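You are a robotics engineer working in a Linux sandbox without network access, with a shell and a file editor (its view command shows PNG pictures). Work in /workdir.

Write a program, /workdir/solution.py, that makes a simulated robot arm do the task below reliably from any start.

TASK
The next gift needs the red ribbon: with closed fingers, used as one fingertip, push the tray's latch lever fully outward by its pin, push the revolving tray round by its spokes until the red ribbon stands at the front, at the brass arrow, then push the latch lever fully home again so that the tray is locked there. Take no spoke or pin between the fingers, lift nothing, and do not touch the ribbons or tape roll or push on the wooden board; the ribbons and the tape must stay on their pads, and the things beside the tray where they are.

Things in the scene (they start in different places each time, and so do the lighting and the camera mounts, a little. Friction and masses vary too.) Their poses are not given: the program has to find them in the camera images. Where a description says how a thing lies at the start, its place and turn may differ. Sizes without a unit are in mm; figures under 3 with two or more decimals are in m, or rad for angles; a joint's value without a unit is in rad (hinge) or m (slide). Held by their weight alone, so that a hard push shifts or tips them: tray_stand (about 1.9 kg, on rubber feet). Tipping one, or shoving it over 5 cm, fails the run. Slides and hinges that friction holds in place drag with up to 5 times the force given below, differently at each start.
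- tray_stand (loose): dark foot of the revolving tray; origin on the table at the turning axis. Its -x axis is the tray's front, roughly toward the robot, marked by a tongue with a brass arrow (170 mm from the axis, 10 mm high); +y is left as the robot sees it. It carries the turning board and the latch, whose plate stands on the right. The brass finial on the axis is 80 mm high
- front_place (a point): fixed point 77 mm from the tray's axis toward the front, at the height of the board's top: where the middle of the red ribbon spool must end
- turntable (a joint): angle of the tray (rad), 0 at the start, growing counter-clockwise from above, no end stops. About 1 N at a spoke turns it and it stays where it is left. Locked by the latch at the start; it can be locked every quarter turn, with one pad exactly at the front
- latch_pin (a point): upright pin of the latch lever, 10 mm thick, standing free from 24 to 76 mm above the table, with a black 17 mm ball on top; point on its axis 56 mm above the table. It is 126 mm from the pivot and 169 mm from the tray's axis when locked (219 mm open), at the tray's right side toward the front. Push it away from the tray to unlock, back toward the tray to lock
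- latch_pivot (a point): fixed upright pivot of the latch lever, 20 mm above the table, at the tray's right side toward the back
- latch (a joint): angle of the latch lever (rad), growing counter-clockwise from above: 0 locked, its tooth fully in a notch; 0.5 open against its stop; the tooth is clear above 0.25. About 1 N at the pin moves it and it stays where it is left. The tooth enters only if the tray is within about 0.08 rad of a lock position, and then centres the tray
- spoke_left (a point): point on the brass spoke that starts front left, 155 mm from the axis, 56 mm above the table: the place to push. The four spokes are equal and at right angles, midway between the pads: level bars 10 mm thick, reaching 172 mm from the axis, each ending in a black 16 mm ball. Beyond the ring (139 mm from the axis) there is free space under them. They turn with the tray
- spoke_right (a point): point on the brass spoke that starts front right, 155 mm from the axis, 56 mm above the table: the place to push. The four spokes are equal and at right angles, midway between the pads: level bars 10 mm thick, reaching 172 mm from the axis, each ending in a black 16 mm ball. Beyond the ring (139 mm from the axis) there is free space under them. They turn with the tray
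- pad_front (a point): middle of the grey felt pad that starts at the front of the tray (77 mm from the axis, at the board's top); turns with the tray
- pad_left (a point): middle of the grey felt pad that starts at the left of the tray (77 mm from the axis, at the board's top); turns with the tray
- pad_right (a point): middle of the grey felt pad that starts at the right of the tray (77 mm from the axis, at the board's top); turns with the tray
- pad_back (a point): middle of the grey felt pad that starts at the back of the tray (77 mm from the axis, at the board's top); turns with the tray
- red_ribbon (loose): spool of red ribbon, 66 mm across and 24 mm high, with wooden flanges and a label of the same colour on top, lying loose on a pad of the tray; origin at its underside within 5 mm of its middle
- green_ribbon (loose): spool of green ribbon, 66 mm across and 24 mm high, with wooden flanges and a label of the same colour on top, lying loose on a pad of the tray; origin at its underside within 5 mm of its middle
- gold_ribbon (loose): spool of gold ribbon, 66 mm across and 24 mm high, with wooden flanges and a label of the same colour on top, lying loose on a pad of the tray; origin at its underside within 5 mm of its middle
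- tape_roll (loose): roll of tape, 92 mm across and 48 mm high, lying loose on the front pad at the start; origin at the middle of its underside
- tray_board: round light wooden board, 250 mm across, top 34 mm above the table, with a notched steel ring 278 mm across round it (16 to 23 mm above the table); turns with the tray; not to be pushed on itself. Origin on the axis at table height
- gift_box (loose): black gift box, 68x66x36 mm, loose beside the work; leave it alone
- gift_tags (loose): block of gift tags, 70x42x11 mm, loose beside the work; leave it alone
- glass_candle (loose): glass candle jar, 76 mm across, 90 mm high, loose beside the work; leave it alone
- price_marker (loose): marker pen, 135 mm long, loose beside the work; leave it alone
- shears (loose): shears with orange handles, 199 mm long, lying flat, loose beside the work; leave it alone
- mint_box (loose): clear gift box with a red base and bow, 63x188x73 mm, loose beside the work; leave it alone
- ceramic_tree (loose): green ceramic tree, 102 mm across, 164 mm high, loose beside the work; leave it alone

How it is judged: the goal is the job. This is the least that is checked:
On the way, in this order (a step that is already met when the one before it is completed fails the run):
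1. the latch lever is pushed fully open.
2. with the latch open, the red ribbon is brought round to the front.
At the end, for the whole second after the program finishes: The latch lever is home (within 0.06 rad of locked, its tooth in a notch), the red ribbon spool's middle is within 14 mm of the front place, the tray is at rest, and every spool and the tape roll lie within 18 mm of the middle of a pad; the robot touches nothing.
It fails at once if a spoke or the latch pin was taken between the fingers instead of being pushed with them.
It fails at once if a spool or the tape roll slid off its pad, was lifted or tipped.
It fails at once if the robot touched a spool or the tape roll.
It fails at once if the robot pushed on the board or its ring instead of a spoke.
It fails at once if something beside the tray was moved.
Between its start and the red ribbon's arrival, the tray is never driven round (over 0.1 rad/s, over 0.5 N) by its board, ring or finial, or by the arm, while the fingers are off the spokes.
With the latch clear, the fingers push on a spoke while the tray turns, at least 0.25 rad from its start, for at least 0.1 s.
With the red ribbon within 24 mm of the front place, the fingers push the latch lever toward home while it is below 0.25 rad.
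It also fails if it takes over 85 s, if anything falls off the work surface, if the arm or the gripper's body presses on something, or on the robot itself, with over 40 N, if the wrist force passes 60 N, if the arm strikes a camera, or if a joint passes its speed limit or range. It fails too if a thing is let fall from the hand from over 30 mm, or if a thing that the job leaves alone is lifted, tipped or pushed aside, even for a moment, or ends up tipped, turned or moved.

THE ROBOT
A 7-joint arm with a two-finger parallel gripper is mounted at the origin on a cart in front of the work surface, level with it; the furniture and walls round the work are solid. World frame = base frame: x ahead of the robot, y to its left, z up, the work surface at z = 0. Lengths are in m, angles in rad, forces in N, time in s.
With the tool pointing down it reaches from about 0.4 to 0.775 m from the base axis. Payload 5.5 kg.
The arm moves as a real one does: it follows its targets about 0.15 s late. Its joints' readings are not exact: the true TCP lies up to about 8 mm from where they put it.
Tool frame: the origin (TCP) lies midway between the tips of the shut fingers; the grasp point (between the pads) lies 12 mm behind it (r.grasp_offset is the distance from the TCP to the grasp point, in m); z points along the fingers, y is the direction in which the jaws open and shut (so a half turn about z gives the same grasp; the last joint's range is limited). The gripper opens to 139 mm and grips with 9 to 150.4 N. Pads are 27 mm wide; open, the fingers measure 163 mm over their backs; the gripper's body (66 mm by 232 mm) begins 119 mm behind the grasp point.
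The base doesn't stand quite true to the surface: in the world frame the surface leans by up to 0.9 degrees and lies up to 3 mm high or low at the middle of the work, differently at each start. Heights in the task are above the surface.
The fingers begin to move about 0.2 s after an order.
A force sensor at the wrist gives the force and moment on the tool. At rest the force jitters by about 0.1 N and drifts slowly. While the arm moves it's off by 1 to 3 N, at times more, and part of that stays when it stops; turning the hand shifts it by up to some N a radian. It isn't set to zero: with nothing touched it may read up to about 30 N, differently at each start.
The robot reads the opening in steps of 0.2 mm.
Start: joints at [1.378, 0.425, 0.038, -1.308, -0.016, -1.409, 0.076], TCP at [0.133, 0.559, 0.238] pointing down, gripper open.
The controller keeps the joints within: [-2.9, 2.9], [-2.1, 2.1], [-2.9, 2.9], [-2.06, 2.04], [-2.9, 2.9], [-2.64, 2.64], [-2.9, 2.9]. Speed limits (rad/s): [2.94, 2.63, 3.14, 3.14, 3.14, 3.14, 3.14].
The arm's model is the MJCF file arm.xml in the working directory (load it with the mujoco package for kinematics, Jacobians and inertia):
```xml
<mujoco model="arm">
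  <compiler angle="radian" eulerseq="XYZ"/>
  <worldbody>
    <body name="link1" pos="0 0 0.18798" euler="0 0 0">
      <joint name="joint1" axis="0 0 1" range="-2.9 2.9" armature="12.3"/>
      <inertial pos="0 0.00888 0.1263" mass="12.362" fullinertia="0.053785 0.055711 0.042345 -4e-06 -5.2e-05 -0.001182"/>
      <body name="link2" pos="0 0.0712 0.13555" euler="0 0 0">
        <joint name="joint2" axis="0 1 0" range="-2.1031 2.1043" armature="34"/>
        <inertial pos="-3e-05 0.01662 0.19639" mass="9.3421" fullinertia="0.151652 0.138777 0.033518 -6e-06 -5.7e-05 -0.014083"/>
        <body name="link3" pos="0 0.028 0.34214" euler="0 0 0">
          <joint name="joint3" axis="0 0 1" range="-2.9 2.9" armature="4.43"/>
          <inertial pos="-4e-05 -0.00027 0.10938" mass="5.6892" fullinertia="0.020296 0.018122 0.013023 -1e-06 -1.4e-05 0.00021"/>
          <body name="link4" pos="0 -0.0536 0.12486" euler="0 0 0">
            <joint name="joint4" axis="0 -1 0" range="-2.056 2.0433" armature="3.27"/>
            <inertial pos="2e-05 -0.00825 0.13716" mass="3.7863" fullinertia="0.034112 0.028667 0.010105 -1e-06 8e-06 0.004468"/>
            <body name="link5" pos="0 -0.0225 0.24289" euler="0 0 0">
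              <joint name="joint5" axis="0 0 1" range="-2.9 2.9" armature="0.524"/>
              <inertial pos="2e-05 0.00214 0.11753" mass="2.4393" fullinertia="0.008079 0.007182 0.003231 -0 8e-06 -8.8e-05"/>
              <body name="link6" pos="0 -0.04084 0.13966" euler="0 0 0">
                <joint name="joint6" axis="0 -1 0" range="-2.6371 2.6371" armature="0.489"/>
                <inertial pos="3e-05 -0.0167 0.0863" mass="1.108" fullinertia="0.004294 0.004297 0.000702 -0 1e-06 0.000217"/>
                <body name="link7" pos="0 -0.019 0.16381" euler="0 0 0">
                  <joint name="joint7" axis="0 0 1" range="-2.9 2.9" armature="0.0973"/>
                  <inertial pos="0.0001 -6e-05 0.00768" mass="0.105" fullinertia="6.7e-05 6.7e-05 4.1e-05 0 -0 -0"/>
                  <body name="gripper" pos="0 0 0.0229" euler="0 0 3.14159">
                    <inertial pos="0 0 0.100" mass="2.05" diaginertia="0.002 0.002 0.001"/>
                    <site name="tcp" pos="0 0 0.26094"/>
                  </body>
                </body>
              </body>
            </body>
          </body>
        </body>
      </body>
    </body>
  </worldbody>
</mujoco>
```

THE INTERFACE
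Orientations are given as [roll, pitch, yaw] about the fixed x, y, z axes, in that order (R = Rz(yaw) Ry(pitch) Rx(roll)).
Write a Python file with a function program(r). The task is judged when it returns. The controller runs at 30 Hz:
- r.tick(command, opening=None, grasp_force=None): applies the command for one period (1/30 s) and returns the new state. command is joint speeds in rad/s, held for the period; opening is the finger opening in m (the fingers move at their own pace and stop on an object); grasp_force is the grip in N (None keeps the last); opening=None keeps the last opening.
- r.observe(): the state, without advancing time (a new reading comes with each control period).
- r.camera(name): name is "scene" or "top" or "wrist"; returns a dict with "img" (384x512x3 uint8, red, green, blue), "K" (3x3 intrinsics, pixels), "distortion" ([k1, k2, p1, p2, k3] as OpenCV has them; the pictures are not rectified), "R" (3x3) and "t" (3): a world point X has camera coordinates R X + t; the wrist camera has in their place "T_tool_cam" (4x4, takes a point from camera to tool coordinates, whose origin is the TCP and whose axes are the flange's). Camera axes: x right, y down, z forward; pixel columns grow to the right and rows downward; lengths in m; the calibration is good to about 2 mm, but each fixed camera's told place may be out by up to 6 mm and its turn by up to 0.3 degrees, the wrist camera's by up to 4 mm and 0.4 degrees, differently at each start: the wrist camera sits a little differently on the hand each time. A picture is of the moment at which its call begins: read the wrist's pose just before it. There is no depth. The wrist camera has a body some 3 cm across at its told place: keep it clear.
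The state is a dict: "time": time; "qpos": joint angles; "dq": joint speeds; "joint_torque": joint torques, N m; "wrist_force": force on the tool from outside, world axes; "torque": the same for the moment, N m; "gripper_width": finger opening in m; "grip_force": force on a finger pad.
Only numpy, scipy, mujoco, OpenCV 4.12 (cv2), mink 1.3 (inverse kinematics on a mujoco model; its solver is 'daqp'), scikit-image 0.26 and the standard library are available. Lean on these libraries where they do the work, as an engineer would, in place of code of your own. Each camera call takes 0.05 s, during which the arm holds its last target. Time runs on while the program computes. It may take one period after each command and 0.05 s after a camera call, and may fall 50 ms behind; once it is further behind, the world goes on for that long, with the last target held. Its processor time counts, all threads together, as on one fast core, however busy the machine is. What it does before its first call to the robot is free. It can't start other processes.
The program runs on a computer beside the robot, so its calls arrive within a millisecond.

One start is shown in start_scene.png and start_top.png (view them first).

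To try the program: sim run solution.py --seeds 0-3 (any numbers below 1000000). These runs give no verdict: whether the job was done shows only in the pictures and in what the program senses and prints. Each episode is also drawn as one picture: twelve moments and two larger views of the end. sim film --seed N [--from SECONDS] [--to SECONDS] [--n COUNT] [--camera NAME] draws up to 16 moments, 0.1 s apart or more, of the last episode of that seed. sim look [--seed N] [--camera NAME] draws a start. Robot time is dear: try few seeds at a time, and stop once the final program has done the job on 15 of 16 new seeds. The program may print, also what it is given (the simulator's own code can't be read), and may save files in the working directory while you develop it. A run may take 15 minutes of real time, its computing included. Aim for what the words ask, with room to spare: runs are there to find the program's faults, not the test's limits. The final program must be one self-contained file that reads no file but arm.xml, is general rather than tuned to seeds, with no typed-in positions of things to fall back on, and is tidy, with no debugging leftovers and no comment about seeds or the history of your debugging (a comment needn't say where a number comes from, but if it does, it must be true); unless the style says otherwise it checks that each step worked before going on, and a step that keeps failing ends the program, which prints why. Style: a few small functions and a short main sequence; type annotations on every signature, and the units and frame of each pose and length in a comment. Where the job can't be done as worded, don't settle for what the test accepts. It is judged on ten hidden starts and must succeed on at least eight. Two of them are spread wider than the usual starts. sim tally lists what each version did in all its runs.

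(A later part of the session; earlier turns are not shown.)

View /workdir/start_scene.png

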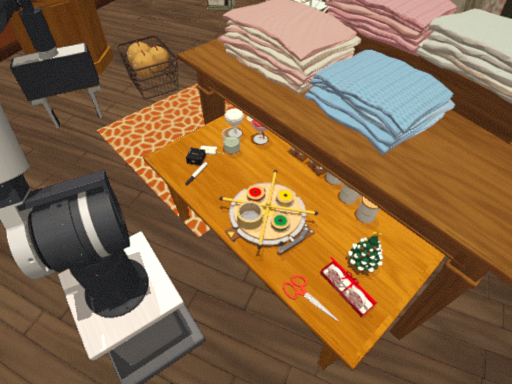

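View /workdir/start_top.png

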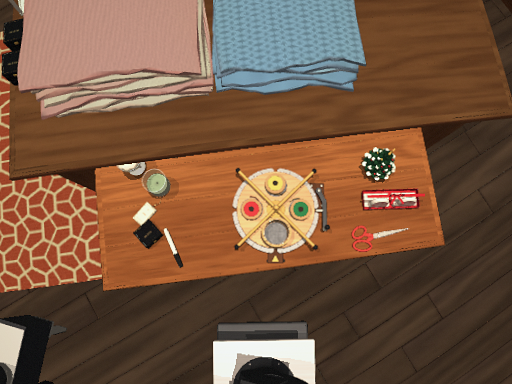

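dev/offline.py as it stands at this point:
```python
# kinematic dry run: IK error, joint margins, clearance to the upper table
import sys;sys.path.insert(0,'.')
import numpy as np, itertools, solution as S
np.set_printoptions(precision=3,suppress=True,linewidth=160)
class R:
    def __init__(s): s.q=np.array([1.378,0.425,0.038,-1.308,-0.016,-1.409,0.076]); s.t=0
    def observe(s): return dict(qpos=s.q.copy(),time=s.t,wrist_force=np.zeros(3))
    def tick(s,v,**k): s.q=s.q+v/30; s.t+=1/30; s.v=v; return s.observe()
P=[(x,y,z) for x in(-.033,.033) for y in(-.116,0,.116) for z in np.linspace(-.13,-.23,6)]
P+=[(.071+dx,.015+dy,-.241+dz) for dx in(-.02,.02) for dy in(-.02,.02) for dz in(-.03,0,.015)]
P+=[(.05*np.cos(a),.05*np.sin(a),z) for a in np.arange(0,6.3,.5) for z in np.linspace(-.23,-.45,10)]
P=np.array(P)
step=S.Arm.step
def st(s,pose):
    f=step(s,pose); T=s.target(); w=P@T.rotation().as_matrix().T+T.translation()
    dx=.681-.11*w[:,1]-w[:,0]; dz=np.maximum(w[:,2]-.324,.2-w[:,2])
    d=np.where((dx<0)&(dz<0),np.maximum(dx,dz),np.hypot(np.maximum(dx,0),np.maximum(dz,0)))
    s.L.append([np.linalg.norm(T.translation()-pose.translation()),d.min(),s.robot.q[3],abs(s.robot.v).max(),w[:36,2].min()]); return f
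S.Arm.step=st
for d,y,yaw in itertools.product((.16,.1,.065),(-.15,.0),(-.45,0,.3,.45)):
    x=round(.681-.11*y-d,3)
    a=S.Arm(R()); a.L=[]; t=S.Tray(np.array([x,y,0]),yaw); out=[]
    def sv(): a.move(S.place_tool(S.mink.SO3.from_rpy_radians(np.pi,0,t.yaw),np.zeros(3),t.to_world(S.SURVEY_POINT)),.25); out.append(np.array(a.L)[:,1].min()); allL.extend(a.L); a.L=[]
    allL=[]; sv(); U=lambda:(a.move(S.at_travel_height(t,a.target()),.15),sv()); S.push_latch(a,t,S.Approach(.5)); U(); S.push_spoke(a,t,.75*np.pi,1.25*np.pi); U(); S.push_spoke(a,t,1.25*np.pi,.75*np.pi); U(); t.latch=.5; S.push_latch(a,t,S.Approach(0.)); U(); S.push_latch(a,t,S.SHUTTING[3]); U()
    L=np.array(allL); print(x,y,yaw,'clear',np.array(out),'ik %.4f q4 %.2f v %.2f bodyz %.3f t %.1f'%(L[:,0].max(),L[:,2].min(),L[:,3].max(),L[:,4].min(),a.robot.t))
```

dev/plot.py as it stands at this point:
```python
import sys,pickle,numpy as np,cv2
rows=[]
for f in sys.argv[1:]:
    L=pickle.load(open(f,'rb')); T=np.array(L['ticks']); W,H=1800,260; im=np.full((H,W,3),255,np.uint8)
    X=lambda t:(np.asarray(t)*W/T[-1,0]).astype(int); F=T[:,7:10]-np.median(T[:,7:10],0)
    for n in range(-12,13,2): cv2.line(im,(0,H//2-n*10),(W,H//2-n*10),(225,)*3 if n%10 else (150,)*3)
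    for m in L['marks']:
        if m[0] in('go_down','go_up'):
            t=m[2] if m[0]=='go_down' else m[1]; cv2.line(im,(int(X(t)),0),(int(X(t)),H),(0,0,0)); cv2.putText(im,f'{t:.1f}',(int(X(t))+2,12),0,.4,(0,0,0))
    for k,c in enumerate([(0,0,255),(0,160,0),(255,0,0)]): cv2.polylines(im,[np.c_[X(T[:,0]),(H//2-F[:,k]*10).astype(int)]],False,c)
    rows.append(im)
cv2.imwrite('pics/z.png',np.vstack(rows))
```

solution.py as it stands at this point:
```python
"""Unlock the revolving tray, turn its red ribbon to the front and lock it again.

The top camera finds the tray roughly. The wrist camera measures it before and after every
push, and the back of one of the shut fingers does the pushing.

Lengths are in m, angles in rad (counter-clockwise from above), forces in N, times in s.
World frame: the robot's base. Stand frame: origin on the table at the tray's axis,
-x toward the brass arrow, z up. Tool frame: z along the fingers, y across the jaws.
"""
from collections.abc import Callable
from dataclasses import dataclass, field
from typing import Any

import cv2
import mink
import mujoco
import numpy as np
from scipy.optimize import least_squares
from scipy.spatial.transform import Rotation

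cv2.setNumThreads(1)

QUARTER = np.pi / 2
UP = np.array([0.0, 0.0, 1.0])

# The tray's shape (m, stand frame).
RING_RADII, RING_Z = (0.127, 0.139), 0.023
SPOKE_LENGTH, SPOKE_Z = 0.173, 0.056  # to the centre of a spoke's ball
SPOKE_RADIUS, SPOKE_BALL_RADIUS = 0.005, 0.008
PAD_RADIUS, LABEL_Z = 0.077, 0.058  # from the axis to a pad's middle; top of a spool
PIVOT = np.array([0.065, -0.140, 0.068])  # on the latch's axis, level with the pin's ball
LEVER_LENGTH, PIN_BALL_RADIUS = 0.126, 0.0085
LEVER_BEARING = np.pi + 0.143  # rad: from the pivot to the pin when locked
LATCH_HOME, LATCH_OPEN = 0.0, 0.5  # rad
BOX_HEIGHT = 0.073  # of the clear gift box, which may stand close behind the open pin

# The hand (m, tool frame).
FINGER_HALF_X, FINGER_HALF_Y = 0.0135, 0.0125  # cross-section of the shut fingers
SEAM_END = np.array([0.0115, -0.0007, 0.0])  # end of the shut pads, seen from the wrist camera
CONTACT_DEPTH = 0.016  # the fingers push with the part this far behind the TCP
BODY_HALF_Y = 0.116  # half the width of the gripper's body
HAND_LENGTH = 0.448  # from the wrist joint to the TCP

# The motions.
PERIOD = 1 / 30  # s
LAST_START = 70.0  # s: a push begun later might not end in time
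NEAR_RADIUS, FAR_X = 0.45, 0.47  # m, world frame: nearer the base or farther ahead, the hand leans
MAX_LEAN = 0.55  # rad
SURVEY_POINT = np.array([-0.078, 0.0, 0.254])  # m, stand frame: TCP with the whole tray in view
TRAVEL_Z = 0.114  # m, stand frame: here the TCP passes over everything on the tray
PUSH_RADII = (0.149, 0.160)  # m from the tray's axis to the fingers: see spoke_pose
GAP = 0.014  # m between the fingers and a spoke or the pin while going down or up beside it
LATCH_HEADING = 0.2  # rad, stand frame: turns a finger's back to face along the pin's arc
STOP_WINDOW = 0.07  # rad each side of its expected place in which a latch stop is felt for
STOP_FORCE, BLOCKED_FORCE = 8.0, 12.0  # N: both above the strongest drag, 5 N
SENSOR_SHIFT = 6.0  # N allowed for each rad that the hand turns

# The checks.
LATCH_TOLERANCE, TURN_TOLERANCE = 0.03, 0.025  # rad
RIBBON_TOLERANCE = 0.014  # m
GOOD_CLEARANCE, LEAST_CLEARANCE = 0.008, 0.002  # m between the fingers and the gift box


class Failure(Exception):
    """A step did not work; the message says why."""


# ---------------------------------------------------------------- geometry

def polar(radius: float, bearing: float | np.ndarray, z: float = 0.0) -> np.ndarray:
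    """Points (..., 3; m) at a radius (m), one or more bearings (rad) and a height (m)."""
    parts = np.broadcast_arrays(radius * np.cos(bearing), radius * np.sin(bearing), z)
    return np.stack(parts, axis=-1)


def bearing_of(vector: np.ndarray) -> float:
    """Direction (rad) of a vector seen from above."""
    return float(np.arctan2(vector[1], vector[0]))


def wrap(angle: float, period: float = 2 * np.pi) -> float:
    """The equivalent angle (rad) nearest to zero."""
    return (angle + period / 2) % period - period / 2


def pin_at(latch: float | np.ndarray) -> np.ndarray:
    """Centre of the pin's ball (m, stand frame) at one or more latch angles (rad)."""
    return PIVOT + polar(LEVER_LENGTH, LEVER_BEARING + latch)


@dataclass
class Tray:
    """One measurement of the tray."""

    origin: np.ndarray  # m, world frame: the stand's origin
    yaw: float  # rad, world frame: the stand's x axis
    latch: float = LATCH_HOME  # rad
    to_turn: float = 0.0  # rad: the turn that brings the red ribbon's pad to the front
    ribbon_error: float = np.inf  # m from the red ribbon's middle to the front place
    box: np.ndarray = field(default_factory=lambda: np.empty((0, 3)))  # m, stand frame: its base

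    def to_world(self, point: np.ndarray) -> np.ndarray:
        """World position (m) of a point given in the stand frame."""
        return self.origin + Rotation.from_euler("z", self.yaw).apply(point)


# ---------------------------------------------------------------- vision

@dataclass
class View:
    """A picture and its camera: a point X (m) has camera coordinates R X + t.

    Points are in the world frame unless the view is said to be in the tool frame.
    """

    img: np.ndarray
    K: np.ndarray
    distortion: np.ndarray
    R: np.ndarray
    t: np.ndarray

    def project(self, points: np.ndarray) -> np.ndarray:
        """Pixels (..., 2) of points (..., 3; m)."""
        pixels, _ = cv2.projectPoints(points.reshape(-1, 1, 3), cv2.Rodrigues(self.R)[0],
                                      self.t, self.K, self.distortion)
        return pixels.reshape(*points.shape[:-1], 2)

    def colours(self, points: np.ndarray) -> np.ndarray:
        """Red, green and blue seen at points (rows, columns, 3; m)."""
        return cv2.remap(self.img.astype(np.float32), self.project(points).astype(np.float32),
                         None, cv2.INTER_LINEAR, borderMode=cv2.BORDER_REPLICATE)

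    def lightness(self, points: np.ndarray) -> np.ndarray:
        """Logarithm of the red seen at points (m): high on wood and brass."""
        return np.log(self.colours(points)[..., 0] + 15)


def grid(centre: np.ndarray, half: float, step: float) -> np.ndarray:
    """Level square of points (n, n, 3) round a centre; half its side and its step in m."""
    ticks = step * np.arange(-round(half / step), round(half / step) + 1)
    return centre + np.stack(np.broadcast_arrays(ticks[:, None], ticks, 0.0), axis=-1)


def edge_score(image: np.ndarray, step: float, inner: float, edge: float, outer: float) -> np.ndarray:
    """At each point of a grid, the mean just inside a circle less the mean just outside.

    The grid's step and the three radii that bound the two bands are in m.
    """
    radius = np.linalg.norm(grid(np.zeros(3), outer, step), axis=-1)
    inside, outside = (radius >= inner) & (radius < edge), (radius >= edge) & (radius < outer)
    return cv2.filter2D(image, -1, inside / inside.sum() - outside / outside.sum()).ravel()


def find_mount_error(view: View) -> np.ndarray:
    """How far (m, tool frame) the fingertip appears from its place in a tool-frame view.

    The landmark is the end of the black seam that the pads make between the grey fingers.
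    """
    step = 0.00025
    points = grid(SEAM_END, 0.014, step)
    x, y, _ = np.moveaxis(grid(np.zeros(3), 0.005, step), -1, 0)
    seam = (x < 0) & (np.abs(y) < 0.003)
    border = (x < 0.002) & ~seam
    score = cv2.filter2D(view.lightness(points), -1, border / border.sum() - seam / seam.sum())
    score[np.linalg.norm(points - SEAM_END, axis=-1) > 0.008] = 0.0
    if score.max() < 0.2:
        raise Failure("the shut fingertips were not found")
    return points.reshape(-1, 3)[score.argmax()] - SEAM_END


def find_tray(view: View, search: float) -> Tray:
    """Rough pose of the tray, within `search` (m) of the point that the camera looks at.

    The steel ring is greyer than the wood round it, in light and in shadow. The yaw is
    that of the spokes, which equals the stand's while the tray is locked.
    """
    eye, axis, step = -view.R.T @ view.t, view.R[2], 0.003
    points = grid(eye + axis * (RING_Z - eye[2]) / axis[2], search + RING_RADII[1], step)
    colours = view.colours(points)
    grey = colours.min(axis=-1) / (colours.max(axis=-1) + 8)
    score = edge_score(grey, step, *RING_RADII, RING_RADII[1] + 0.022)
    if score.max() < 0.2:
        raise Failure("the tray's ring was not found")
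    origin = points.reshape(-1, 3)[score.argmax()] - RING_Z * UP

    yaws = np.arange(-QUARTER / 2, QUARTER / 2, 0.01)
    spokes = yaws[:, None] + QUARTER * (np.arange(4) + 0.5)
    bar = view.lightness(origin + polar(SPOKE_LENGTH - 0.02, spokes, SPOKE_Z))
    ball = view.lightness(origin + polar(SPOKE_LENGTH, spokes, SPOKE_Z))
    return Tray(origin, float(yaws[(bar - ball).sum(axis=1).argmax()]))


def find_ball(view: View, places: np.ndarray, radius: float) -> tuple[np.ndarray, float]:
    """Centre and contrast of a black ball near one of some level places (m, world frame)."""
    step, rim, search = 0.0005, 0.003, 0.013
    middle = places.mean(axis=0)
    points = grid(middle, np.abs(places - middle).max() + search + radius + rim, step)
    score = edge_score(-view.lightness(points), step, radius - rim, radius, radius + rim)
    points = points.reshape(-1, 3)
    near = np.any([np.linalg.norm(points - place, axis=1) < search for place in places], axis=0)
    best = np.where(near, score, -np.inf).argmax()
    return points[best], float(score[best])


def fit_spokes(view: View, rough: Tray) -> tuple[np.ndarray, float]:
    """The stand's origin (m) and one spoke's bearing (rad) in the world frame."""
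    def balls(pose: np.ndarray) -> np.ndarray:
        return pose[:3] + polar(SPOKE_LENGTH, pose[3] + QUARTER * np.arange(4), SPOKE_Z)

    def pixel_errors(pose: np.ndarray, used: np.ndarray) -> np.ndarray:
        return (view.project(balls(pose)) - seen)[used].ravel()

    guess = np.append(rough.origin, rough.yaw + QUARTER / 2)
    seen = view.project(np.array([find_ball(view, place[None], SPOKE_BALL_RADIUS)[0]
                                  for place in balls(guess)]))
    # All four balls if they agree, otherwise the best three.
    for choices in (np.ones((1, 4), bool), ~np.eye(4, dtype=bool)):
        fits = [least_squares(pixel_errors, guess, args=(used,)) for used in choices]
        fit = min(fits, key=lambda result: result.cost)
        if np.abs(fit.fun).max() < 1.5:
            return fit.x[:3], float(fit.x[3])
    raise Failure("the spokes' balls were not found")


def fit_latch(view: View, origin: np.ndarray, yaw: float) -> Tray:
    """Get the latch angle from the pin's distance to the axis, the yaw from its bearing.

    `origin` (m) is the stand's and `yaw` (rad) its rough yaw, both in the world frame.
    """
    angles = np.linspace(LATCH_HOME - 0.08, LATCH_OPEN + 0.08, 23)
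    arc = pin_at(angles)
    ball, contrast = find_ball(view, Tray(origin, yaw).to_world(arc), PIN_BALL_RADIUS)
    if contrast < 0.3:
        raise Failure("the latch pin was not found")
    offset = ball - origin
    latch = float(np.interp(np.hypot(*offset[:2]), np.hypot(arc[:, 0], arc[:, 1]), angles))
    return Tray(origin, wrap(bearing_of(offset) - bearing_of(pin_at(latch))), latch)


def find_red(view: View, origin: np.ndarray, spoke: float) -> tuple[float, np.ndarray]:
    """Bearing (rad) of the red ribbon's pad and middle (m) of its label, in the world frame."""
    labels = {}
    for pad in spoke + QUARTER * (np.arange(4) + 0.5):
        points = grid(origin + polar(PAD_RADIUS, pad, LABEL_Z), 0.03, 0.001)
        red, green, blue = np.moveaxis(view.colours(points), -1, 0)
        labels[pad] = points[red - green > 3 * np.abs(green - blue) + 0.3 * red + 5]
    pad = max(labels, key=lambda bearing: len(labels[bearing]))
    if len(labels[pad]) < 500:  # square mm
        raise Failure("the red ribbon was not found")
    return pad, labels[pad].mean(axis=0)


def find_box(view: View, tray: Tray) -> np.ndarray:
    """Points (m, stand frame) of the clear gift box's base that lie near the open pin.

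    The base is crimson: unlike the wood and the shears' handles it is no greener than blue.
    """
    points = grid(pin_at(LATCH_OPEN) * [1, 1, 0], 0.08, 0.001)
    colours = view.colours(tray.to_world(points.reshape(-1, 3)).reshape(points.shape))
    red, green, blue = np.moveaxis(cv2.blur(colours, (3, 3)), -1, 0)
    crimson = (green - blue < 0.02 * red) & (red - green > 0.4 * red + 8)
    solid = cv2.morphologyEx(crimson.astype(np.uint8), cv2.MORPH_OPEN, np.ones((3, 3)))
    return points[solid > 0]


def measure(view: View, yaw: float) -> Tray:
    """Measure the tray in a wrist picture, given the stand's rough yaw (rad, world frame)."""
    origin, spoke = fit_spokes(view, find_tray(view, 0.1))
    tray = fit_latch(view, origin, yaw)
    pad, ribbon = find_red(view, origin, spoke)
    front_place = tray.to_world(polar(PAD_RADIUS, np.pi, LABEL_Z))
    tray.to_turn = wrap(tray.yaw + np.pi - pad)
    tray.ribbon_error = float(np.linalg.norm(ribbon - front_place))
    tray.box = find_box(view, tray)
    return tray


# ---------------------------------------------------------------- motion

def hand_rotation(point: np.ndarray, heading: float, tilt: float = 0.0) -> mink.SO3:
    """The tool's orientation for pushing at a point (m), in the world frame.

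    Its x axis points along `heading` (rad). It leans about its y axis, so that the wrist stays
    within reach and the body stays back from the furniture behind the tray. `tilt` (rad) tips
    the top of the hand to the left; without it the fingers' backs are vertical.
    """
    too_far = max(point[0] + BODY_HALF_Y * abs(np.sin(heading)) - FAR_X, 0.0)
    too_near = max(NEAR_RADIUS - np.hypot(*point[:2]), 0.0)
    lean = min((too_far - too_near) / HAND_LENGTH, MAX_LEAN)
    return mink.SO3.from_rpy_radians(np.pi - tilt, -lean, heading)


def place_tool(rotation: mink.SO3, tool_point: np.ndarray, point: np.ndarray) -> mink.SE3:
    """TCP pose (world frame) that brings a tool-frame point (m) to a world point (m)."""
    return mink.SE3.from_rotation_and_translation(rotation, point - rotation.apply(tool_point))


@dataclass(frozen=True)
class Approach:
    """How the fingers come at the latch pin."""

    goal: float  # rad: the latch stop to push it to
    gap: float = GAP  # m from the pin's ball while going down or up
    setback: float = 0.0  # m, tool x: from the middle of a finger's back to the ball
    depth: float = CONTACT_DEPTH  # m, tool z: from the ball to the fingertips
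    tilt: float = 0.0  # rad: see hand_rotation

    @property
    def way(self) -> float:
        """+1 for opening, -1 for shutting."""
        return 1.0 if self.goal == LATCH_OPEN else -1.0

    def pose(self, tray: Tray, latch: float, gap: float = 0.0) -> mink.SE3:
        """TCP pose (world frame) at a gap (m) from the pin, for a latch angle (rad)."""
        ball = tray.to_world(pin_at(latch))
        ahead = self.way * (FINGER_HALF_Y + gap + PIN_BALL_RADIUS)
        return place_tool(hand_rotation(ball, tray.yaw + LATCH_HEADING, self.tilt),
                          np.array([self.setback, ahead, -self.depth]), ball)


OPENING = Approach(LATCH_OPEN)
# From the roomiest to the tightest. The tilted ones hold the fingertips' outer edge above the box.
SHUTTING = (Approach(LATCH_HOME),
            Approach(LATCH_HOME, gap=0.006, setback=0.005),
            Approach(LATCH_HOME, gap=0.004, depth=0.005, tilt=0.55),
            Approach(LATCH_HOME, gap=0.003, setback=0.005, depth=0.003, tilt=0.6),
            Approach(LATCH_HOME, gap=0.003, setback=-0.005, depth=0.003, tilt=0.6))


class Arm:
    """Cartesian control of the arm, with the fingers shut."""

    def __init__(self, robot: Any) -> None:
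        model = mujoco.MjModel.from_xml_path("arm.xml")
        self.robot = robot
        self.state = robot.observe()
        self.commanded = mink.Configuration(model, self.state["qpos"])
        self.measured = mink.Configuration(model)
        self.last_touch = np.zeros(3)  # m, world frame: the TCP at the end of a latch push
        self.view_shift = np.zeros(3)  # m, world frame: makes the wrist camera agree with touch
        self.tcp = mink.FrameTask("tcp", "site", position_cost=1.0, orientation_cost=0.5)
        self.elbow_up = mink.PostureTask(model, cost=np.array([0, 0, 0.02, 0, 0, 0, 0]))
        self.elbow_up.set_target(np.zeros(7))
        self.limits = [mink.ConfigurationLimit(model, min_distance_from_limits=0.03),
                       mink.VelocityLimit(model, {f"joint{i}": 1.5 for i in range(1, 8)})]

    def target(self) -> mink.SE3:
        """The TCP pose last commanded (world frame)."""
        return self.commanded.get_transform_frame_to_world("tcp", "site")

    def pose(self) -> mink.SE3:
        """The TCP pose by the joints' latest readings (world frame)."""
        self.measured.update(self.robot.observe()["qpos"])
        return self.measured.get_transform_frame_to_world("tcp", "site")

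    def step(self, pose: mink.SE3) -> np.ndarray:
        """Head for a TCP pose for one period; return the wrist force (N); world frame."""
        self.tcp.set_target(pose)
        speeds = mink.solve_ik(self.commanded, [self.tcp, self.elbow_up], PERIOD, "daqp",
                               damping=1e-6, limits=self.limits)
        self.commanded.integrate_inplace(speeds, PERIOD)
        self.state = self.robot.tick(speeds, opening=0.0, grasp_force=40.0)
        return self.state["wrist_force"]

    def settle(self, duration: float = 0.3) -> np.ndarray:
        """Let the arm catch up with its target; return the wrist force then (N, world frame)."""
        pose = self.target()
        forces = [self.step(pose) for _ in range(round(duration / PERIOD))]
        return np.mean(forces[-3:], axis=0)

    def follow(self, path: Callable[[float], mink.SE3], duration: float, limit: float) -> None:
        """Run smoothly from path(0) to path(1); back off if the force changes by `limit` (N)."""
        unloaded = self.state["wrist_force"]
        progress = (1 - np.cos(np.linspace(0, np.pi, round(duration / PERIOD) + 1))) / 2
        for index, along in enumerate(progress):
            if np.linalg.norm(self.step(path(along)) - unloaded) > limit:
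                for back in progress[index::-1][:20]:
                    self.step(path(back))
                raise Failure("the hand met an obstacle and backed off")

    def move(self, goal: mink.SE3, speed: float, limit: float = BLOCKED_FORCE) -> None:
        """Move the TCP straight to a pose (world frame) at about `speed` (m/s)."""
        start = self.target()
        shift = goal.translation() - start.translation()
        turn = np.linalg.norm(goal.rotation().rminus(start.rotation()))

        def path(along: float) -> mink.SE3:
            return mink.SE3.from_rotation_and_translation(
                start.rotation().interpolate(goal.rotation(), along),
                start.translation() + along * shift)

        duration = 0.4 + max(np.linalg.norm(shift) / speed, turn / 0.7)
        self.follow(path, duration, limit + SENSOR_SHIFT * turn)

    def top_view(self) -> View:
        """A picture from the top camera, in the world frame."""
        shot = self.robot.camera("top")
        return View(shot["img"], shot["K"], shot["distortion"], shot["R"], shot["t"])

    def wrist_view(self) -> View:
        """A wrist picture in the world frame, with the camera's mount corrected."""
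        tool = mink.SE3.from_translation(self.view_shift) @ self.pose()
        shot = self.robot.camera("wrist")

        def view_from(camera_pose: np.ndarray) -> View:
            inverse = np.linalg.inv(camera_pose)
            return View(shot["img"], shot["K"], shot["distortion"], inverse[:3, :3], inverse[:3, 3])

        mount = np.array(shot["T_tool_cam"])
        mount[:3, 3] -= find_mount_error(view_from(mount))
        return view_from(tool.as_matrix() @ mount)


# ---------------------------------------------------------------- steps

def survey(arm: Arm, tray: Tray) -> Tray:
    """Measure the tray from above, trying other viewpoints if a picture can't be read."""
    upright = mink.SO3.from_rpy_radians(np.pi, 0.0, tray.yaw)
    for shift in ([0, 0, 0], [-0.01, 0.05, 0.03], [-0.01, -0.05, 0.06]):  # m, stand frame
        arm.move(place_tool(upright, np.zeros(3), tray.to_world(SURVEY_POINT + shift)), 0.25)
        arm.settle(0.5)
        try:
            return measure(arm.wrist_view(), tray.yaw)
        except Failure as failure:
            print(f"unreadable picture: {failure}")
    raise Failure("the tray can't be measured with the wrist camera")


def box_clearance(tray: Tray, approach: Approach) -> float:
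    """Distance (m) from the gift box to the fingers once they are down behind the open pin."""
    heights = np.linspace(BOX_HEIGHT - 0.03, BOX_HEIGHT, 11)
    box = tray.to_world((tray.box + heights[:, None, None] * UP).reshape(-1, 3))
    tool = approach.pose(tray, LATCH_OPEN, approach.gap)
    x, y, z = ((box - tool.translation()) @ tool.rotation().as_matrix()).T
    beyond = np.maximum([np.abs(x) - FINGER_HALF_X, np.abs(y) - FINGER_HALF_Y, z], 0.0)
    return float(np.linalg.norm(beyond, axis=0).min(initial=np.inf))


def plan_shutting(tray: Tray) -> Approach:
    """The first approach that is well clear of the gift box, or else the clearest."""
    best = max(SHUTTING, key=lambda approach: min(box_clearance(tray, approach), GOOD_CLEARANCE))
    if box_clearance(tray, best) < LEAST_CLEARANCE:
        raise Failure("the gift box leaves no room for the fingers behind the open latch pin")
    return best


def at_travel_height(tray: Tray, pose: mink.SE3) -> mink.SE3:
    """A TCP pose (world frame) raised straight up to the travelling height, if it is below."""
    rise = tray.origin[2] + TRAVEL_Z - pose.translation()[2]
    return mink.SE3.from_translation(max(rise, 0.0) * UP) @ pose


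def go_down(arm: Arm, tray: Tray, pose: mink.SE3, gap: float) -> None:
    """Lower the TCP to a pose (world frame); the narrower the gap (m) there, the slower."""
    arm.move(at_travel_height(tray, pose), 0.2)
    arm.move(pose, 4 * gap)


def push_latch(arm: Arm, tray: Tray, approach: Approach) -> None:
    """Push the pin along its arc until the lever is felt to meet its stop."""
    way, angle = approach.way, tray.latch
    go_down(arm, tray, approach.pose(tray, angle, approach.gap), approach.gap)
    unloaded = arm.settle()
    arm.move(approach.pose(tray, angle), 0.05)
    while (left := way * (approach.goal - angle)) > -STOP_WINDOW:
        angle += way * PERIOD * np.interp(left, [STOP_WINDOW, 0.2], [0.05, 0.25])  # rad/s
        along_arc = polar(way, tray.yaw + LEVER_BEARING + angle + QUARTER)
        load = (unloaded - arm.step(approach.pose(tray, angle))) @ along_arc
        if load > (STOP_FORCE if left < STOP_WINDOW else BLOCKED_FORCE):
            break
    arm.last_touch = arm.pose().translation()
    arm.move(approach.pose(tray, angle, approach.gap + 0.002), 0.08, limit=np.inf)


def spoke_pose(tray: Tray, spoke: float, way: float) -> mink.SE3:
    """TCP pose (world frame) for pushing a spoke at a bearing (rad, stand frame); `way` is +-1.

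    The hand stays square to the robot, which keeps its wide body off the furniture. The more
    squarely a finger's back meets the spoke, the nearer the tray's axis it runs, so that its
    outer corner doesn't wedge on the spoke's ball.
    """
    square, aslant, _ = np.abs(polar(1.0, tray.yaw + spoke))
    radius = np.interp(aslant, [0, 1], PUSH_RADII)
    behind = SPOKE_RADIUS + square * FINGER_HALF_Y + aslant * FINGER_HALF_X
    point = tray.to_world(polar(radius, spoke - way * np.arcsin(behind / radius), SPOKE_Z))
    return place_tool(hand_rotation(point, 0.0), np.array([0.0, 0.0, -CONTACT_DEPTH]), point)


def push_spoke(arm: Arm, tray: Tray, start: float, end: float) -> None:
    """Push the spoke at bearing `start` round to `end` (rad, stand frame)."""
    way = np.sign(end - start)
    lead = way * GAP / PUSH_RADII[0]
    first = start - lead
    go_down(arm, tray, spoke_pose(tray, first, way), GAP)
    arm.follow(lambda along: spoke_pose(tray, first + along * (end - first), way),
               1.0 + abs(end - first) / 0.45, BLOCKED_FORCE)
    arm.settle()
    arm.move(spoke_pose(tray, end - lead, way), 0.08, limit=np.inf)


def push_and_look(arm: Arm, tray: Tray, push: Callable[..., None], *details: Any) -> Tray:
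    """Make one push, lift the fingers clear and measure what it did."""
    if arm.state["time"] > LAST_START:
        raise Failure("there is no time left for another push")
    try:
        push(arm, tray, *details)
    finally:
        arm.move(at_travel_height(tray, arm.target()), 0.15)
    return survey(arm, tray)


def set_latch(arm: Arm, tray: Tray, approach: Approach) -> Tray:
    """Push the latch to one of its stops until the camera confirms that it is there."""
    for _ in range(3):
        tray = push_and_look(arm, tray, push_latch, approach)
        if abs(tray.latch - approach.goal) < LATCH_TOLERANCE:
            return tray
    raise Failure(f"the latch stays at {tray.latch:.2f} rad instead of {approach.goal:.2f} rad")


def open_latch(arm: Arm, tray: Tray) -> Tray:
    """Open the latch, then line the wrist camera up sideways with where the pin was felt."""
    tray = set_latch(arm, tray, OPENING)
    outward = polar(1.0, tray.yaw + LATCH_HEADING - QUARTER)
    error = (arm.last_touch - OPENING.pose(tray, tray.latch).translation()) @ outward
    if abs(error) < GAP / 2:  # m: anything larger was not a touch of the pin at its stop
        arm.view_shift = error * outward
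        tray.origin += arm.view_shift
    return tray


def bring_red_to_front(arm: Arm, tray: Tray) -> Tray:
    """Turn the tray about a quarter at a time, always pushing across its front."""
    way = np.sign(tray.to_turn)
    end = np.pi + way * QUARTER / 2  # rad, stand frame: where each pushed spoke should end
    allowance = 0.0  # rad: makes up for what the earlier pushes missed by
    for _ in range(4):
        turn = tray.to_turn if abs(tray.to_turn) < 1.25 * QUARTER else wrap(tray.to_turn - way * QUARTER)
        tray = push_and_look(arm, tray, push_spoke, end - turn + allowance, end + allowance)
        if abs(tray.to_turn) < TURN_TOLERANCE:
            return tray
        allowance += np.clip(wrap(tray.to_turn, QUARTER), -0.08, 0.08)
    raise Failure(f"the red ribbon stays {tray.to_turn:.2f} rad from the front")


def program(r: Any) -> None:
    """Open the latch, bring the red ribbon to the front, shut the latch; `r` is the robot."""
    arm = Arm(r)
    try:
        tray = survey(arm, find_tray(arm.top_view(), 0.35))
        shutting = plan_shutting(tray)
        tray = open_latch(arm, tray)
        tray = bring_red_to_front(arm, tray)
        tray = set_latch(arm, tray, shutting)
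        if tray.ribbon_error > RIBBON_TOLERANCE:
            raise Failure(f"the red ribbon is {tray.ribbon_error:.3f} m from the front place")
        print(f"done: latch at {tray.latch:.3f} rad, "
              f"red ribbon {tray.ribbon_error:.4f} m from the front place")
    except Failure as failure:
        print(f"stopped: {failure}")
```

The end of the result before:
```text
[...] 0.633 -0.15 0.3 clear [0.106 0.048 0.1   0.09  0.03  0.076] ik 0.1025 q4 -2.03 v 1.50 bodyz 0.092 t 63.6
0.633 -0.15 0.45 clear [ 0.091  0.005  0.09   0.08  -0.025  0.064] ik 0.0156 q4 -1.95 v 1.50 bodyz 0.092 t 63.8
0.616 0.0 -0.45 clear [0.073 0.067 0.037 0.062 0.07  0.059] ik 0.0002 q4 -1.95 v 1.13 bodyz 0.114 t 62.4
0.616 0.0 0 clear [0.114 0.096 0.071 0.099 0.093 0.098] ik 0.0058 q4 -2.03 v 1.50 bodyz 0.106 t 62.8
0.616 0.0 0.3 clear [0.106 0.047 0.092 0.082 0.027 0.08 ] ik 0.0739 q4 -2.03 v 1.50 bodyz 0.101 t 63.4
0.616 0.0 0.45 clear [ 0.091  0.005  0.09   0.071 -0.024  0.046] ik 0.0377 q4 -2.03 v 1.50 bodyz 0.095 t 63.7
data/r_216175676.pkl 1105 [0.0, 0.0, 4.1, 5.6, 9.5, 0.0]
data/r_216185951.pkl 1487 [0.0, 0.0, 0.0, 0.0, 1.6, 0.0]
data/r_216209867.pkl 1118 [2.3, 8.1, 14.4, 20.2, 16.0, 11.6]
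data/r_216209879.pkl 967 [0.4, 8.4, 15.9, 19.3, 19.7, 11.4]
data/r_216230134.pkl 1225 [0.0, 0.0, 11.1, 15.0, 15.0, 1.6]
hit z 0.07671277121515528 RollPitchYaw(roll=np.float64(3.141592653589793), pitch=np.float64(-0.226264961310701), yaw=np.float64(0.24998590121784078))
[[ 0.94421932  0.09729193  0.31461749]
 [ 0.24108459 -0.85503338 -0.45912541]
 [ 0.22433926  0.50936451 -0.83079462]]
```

```bash
cd /workdir; python - <<'E'
s=open('solution.py').read()
def rep(a,b):
    global s
    assert s.count(a)==1,(a,s.count(a)); s=s.replace(a,b)
rep('''    too_near = max(NEAR_RADIUS - np.hypot(*point[:2]), 0.0)
    lean = min((too_far - too_near) / HAND_LENGTH, MAX_LEAN)
''','''    wrist = point + polar(HAND_LENGTH * np.sin(tilt), heading + QUARTER)
    room = np.hypot(*wrist[:2]) - NEAR_RADIUS
    lean = min(min(too_far, room) / HAND_LENGTH, MAX_LEAN)
''')
rep("NEAR_RADIUS, FAR_X = 0.45, 0.47  # m, world frame: nearer the base or farther ahead, the hand leans","NEAR_RADIUS = 0.45  # m: the wrist stays this far from the base axis\nFAR_X = 0.47  # m, world frame: farther ahead than this, the hand leans back")
rep("= 0.173, 0.056","= 0.1725, 0.056")
rep("0.008, 0.002  # m between","0.008, 0.005  # m between")
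rep("8.0, 12.0","8.0, 14.0")
open('solution.py','w').write(s)
E
sed -i 's/(-.15,.0)/(-.15,0,.2)/; s/(.16,.1,.065)/(.15,.065)/' dev/offline.py; python dev/offline.py; python - <<'E'
import sys;sys.path.insert(0,'.')
import solution as S,pickle,glob,numpy as np
for f in sorted(glob.glob('data/r_*')):
    D=pickle.load(open(f,'rb')); t=S.measure(S.View(**D['views'][1]),S.find_tray(S.View(**D['views'][0]),.35).yaw); print(f,len(t.box),[round(1000*S.box_clearance(t,k),1) for k in S.SHUTTING])
E
```

```text
0.547 -0.15 -0.45 clear [0.14  0.14  0.088 0.118 0.14  0.139] ik 0.0003 q4 -2.03 v 1.13 bodyz 0.119 t 62.8
0.547 -0.15 0 clear [0.192 0.147 0.125 0.155 0.144 0.138] ik 0.0019 q4 -2.03 v 1.25 bodyz 0.118 t 63.0
0.547 -0.15 0.3 clear [0.183 0.113 0.154 0.133 0.096 0.103] ik 0.0022 q4 -2.03 v 1.50 bodyz 0.118 t 63.0
0.547 -0.15 0.45 clear [0.165 0.077 0.149 0.122 0.053 0.074] ik 0.0022 q4 -2.03 v 1.50 bodyz 0.117 t 63.0
0.531 0 -0.45 clear [0.14  0.14  0.079 0.115 0.14  0.138] ik 0.0006 q4 -2.03 v 1.13 bodyz 0.119 t 62.3
0.531 0 0 clear [0.192 0.138 0.125 0.155 0.135 0.122] ik 0.0018 q4 -2.03 v 1.22 bodyz 0.118 t 62.4
0.531 0 0.3 clear [0.183 0.109 0.15  0.125 0.091 0.083] ik 0.0022 q4 -2.03 v 1.34 bodyz 0.117 t 62.5
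0.531 0 0.45 clear [0.165 0.07  0.147 0.114 0.045 0.055] ik 0.0024 q4 -2.03 v 1.50 bodyz 0.116 t 62.5
0.509 0.2 -0.45 clear [0.14  0.14  0.069 0.115 0.14  0.138] ik 0.0002 q4 -2.00 v 1.13 bodyz 0.119 t 62.3
0.509 0.2 0 clear [0.192 0.126 0.125 0.145 0.123 0.139] ik 0.0012 q4 -2.03 v 1.13 bodyz 0.117 t 61.7
0.509 0.2 0.3 clear [0.183 0.091 0.15  0.115 0.073 0.095] ik 0.0017 q4 -2.03 v 1.30 bodyz 0.119 t 61.8
0.509 0.2 0.45 clear [0.165 0.057 0.141 0.104 0.032 0.063] ik 0.0018 q4 -2.03 v 1.30 bodyz 0.119 t 61.8
0.633 -0.15 -0.45 clear [0.073 0.067 0.045 0.063 0.07  0.059] ik 0.0004 q4 -1.96 v 1.13 bodyz 0.112 t 63.0
0.633 -0.15 0 clear [0.114 0.104 0.079 0.106 0.101 0.09 ] ik 0.0015 q4 -2.03 v 1.50 bodyz 0.109 t 63.2
0.633 -0.15 0.3 clear [0.106 0.048 0.1   0.09  0.03  0.058] ik 0.0012 q4 -2.03 v 1.50 bodyz 0.108 t 63.2
0.633 -0.15 0.45 clear [ 0.091  0.005  0.09   0.08  -0.025  0.02 ] ik 0.0012 q4 -2.03 v 1.50 bodyz 0.108 t 63.2
0.616 0 -0.45 clear [0.073 0.067 0.037 0.062 0.07  0.059] ik 0.0002 q4 -1.95 v 1.13 bodyz 0.114 t 62.4
0.616 0 0 clear [0.114 0.096 0.071 0.099 0.093 0.079] ik 0.0016 q4 -2.03 v 1.25 bodyz 0.112 t 62.7
0.616 0 0.3 clear [0.106 0.047 0.092 0.082 0.027 0.039] ik 0.0016 q4 -2.03 v 1.50 bodyz 0.113 t 62.6
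0.616 0 0.45 clear [ 0.091  0.005  0.09   0.071 -0.024  0.004] ik 0.0015 q4 -2.03 v 1.50 bodyz 0.113 t 62.6
0.594 0.2 -0.45 clear [0.073 0.066 0.025 0.055 0.069 0.058] ik 0.0002 q4 -1.99 v 1.13 bodyz 0.116 t 62.3
0.594 0.2 0 clear [0.114 0.083 0.06  0.089 0.08  0.093] ik 0.0014 q4 -2.03 v 1.13 bodyz 0.109 t 62.0
0.594 0.2 0.3 clear [0.106 0.033 0.082 0.071 0.013 0.046] ik 0.0016 q4 -2.03 v 1.29 bodyz 0.111 t 62.0
0.594 0.2 0.45 clear [ 0.091 -0.002  0.086  0.06  -0.034  0.006] ik 0.0016 q4 -2.03 v 1.43 bodyz 0.112 t 62.1
data/r_216175676.pkl 1115 [0.0, 0.0, 6.0, 8.5, 10.9]
data/r_216185951.pkl 1497 [0.0, 0.0, 0.0, 1.9, 4.0]
data/r_216209867.pkl 1136 [2.2, 7.8, 13.3, 18.8, 14.8]
data/r_216209879.pkl 981 [0.0, 7.2, 15.9, 19.8, 19.9]
data/r_216230134.pkl 1232 [0.0, 0.0, 10.2, 14.1, 13.2]
```

```bash
cd /workdir; sed -i 's/^NEAR_RADIUS = 0.45 /NEAR_RADIUS = 0.465 /; s/turn \/ 0.7)/turn \/ 0.5)/' solution.py; python dev/offline.py | awk '{print}' | cut -c1-130 | sed -n '2,3p;6,7p;10,11p;14,16p;18,20p;21,24p'; mv data/r_* data/old; cat solution.py dev/wrap.py > dev/logged.py; sim run dev/logged.py --seeds 30,197,94; sed -i "s/in('go_down','go_up')/=='go_down'/" dev/plot.py; python dev/plot.py $(ls data/r_*)
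```

View /workdir/pics/z.png

```text
0.547 -0.15 0 clear [0.192 0.147 0.125 0.152 0.144 0.133] ik 0.0012 q4 -2.03 v 1.13 bodyz 0.118 t 63.3
0.547 -0.15 0.3 clear [0.183 0.113 0.146 0.133 0.096 0.098] ik 0.0017 q4 -2.03 v 1.28 bodyz 0.117 t 63.4
0.531 0 0 clear [0.192 0.138 0.125 0.147 0.135 0.117] ik 0.0012 q4 -2.03 v 1.13 bodyz 0.117 t 62.9
0.531 0 0.3 clear [0.183 0.106 0.142 0.125 0.089 0.078] ik 0.0016 q4 -2.03 v 1.13 bodyz 0.115 t 62.9
0.509 0.2 0 clear [0.192 0.119 0.125 0.136 0.116 0.136] ik 0.0009 q4 -2.03 v 1.13 bodyz 0.118 t 62.8
0.509 0.2 0.3 clear [0.183 0.084 0.142 0.115 0.066 0.09 ] ik 0.0011 q4 -2.03 v 1.13 bodyz 0.119 t 62.2
0.633 -0.15 0 clear [0.114 0.104 0.079 0.106 0.101 0.086] ik 0.0007 q4 -2.03 v 1.36 bodyz 0.110 t 63.5
0.633 -0.15 0.3 clear [0.106 0.048 0.1   0.09  0.03  0.053] ik 0.0006 q4 -2.03 v 1.50 bodyz 0.110 t 63.9
0.633 -0.15 0.45 clear [ 0.091  0.005  0.09   0.08  -0.025  0.015] ik 0.0007 q4 -2.03 v 1.50 bodyz 0.110 t 64.9
0.616 0 0 clear [0.114 0.096 0.071 0.099 0.093 0.075] ik 0.0009 q4 -2.03 v 1.13 bodyz 0.113 t 63.0
0.616 0 0.3 clear [0.106 0.043 0.092 0.082 0.023 0.035] ik 0.0009 q4 -2.03 v 1.29 bodyz 0.114 t 63.1
0.616 0 0.45 clear [ 0.091  0.005  0.09   0.071 -0.025  0.001] ik 0.0009 q4 -2.03 v 1.35 bodyz 0.114 t 63.8
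0.594 0.2 -0.45 clear [0.073 0.065 0.025 0.055 0.069 0.058] ik 0.0002 q4 -1.95 v 1.13 bodyz 0.116 t 64.1
0.594 0.2 0 clear [0.114 0.076 0.06  0.089 0.073 0.086] ik 0.0007 q4 -2.03 v 1.13 bodyz 0.110 t 62.9
0.594 0.2 0.3 clear [0.106 0.029 0.082 0.071 0.01  0.042] ik 0.0009 q4 -2.03 v 1.13 bodyz 0.112 t 62.3
0.594 0.2 0.45 clear [ 0.091 -0.005  0.086  0.06  -0.037  0.004] ik 0.0009 q4 -2.03 v 1.28 bodyz 0.113 t 62.9
seed 30: ran (52.79 s, 0.06 s of it while the program computed)
  peaks (forces smoothed over 0.04 s; joint_speed as a share of its limit): {'wrist_N': 12.12, 'joint_speed': 0.3}
  printed:
    t=3.9 o=[567.6 -59.2  -1.3] yaw=0.053 latch=0.003 turn=3.135 rib=153.3 mount=[-1.25 -0.25]
    approach 2 [0.0, 0.0, 9.6, 13.5, 12.3]
    t=15.6 o=[566.8 -59.3  -1. ] yaw=0.057 latch=0.499 turn=3.138 rib=153.4 mount=[-0.75 -0.25]
    t=27.1 o=[567.7 -62.2  -1.4] yaw=0.055 latch=0.501 turn=1.570 rib=110.4 mount=[-0.75  0.  ]
    t=38.5 o=[567.7 -62.   -1.3] yaw=0.056 latch=0.500 turn=0.004 rib=3.2 mount=[-0.75  0.  ]
    t=51.4 o=[567.8 -62.2  -1.2] yaw=0.054 latch=-0.002 turn=0.001 rib=3.3 mount=[-0.75  0.  ]
    done: latch at -0.002 rad, red ribbon 0.0033 m from the front place
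    data/r_216442299.pkl shift [ 0.8 -3.1  0. ]
seed 197: ran (41.98 s, 0.1 s of it while the program computed)
  peaks (forces smoothed over 0.04 s; joint_speed as a share of its limit): {'wrist_N': 11.88, 'joint_speed': 0.34}
  printed:
    t=3.9 o=[612.5 -37.5  -1.7] yaw=0.069 latch=0.005 turn=1.570 rib=107.4 mount=[ 2.25 -1.5 ]
    approach 3 [0.0, 0.0, 6.5, 9.1, 11.3]
    t=15.7 o=[612.2 -37.1  -1.7] yaw=0.067 latch=0.508 turn=1.568 rib=107.1 mount=[ 2.5  -1.25]
    t=27.1 o=[612.8 -40.1  -1.4] yaw=0.068 latch=0.507 turn=0.015 rib=5.3 mount=[ 2.5 -1.5]
    t=40.6 o=[612.8 -40.   -1.4] yaw=0.071 latch=0.003 turn=0.018 rib=5.3 mount=[ 2.5 -1.5]
    done: latch at 0.003 rad, red ribbon 0.0053 m from the front place
    data/r_216432849.pkl shift [ 0.8 -2.8  0. ]
seed 94: ran (42.43 s, 0.05 s of it while the program computed)
  peaks (forces smoothed over 0.04 s; joint_speed as a share of its limit): {'wrist_N': 10.81, 'joint_speed': 0.31}
  printed:
    t=4.1 o=[ 6.055e+02 -1.042e+02  4.000e-01] yaw=-0.143 latch=-0.001 turn=1.570 rib=106.0 mount=[ 0.5 -0.5]
    approach 3 [0.0, 0.0, 3.7, 6.8, 6.1]
    t=15.7 o=[ 6.054e+02 -1.044e+02 -2.000e-01] yaw=-0.143 latch=0.497 turn=1.571 rib=106.1 mount=[ 0.5 -0.5]
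    t=27.2 o=[ 6.056e+02 -1.079e+02 -2.000e-01] yaw=-0.141 latch=0.491 turn=0.006 rib=3.2 mount=[ 0.5 -0.5]
    t=41.1 o=[ 6.057e+02 -1.077e+02 -4.000e-01] yaw=-0.145 latch=-0.001 turn=0.003 rib=3.8 mount=[ 0.5 -0.5]
    done: latch at -0.001 rad, red ribbon 0.0038 m from the front place
    data/r_216437631.pkl shift [ 0.2 -3.4  0. ]
seed 30 drawn, picture: /workdir/pics/film_21_30.png
seed 94 drawn, picture: /workdir/pics/film_21_94.png
seed 197 drawn, picture: /workdir/pics/film_21_197.png
3 run
```

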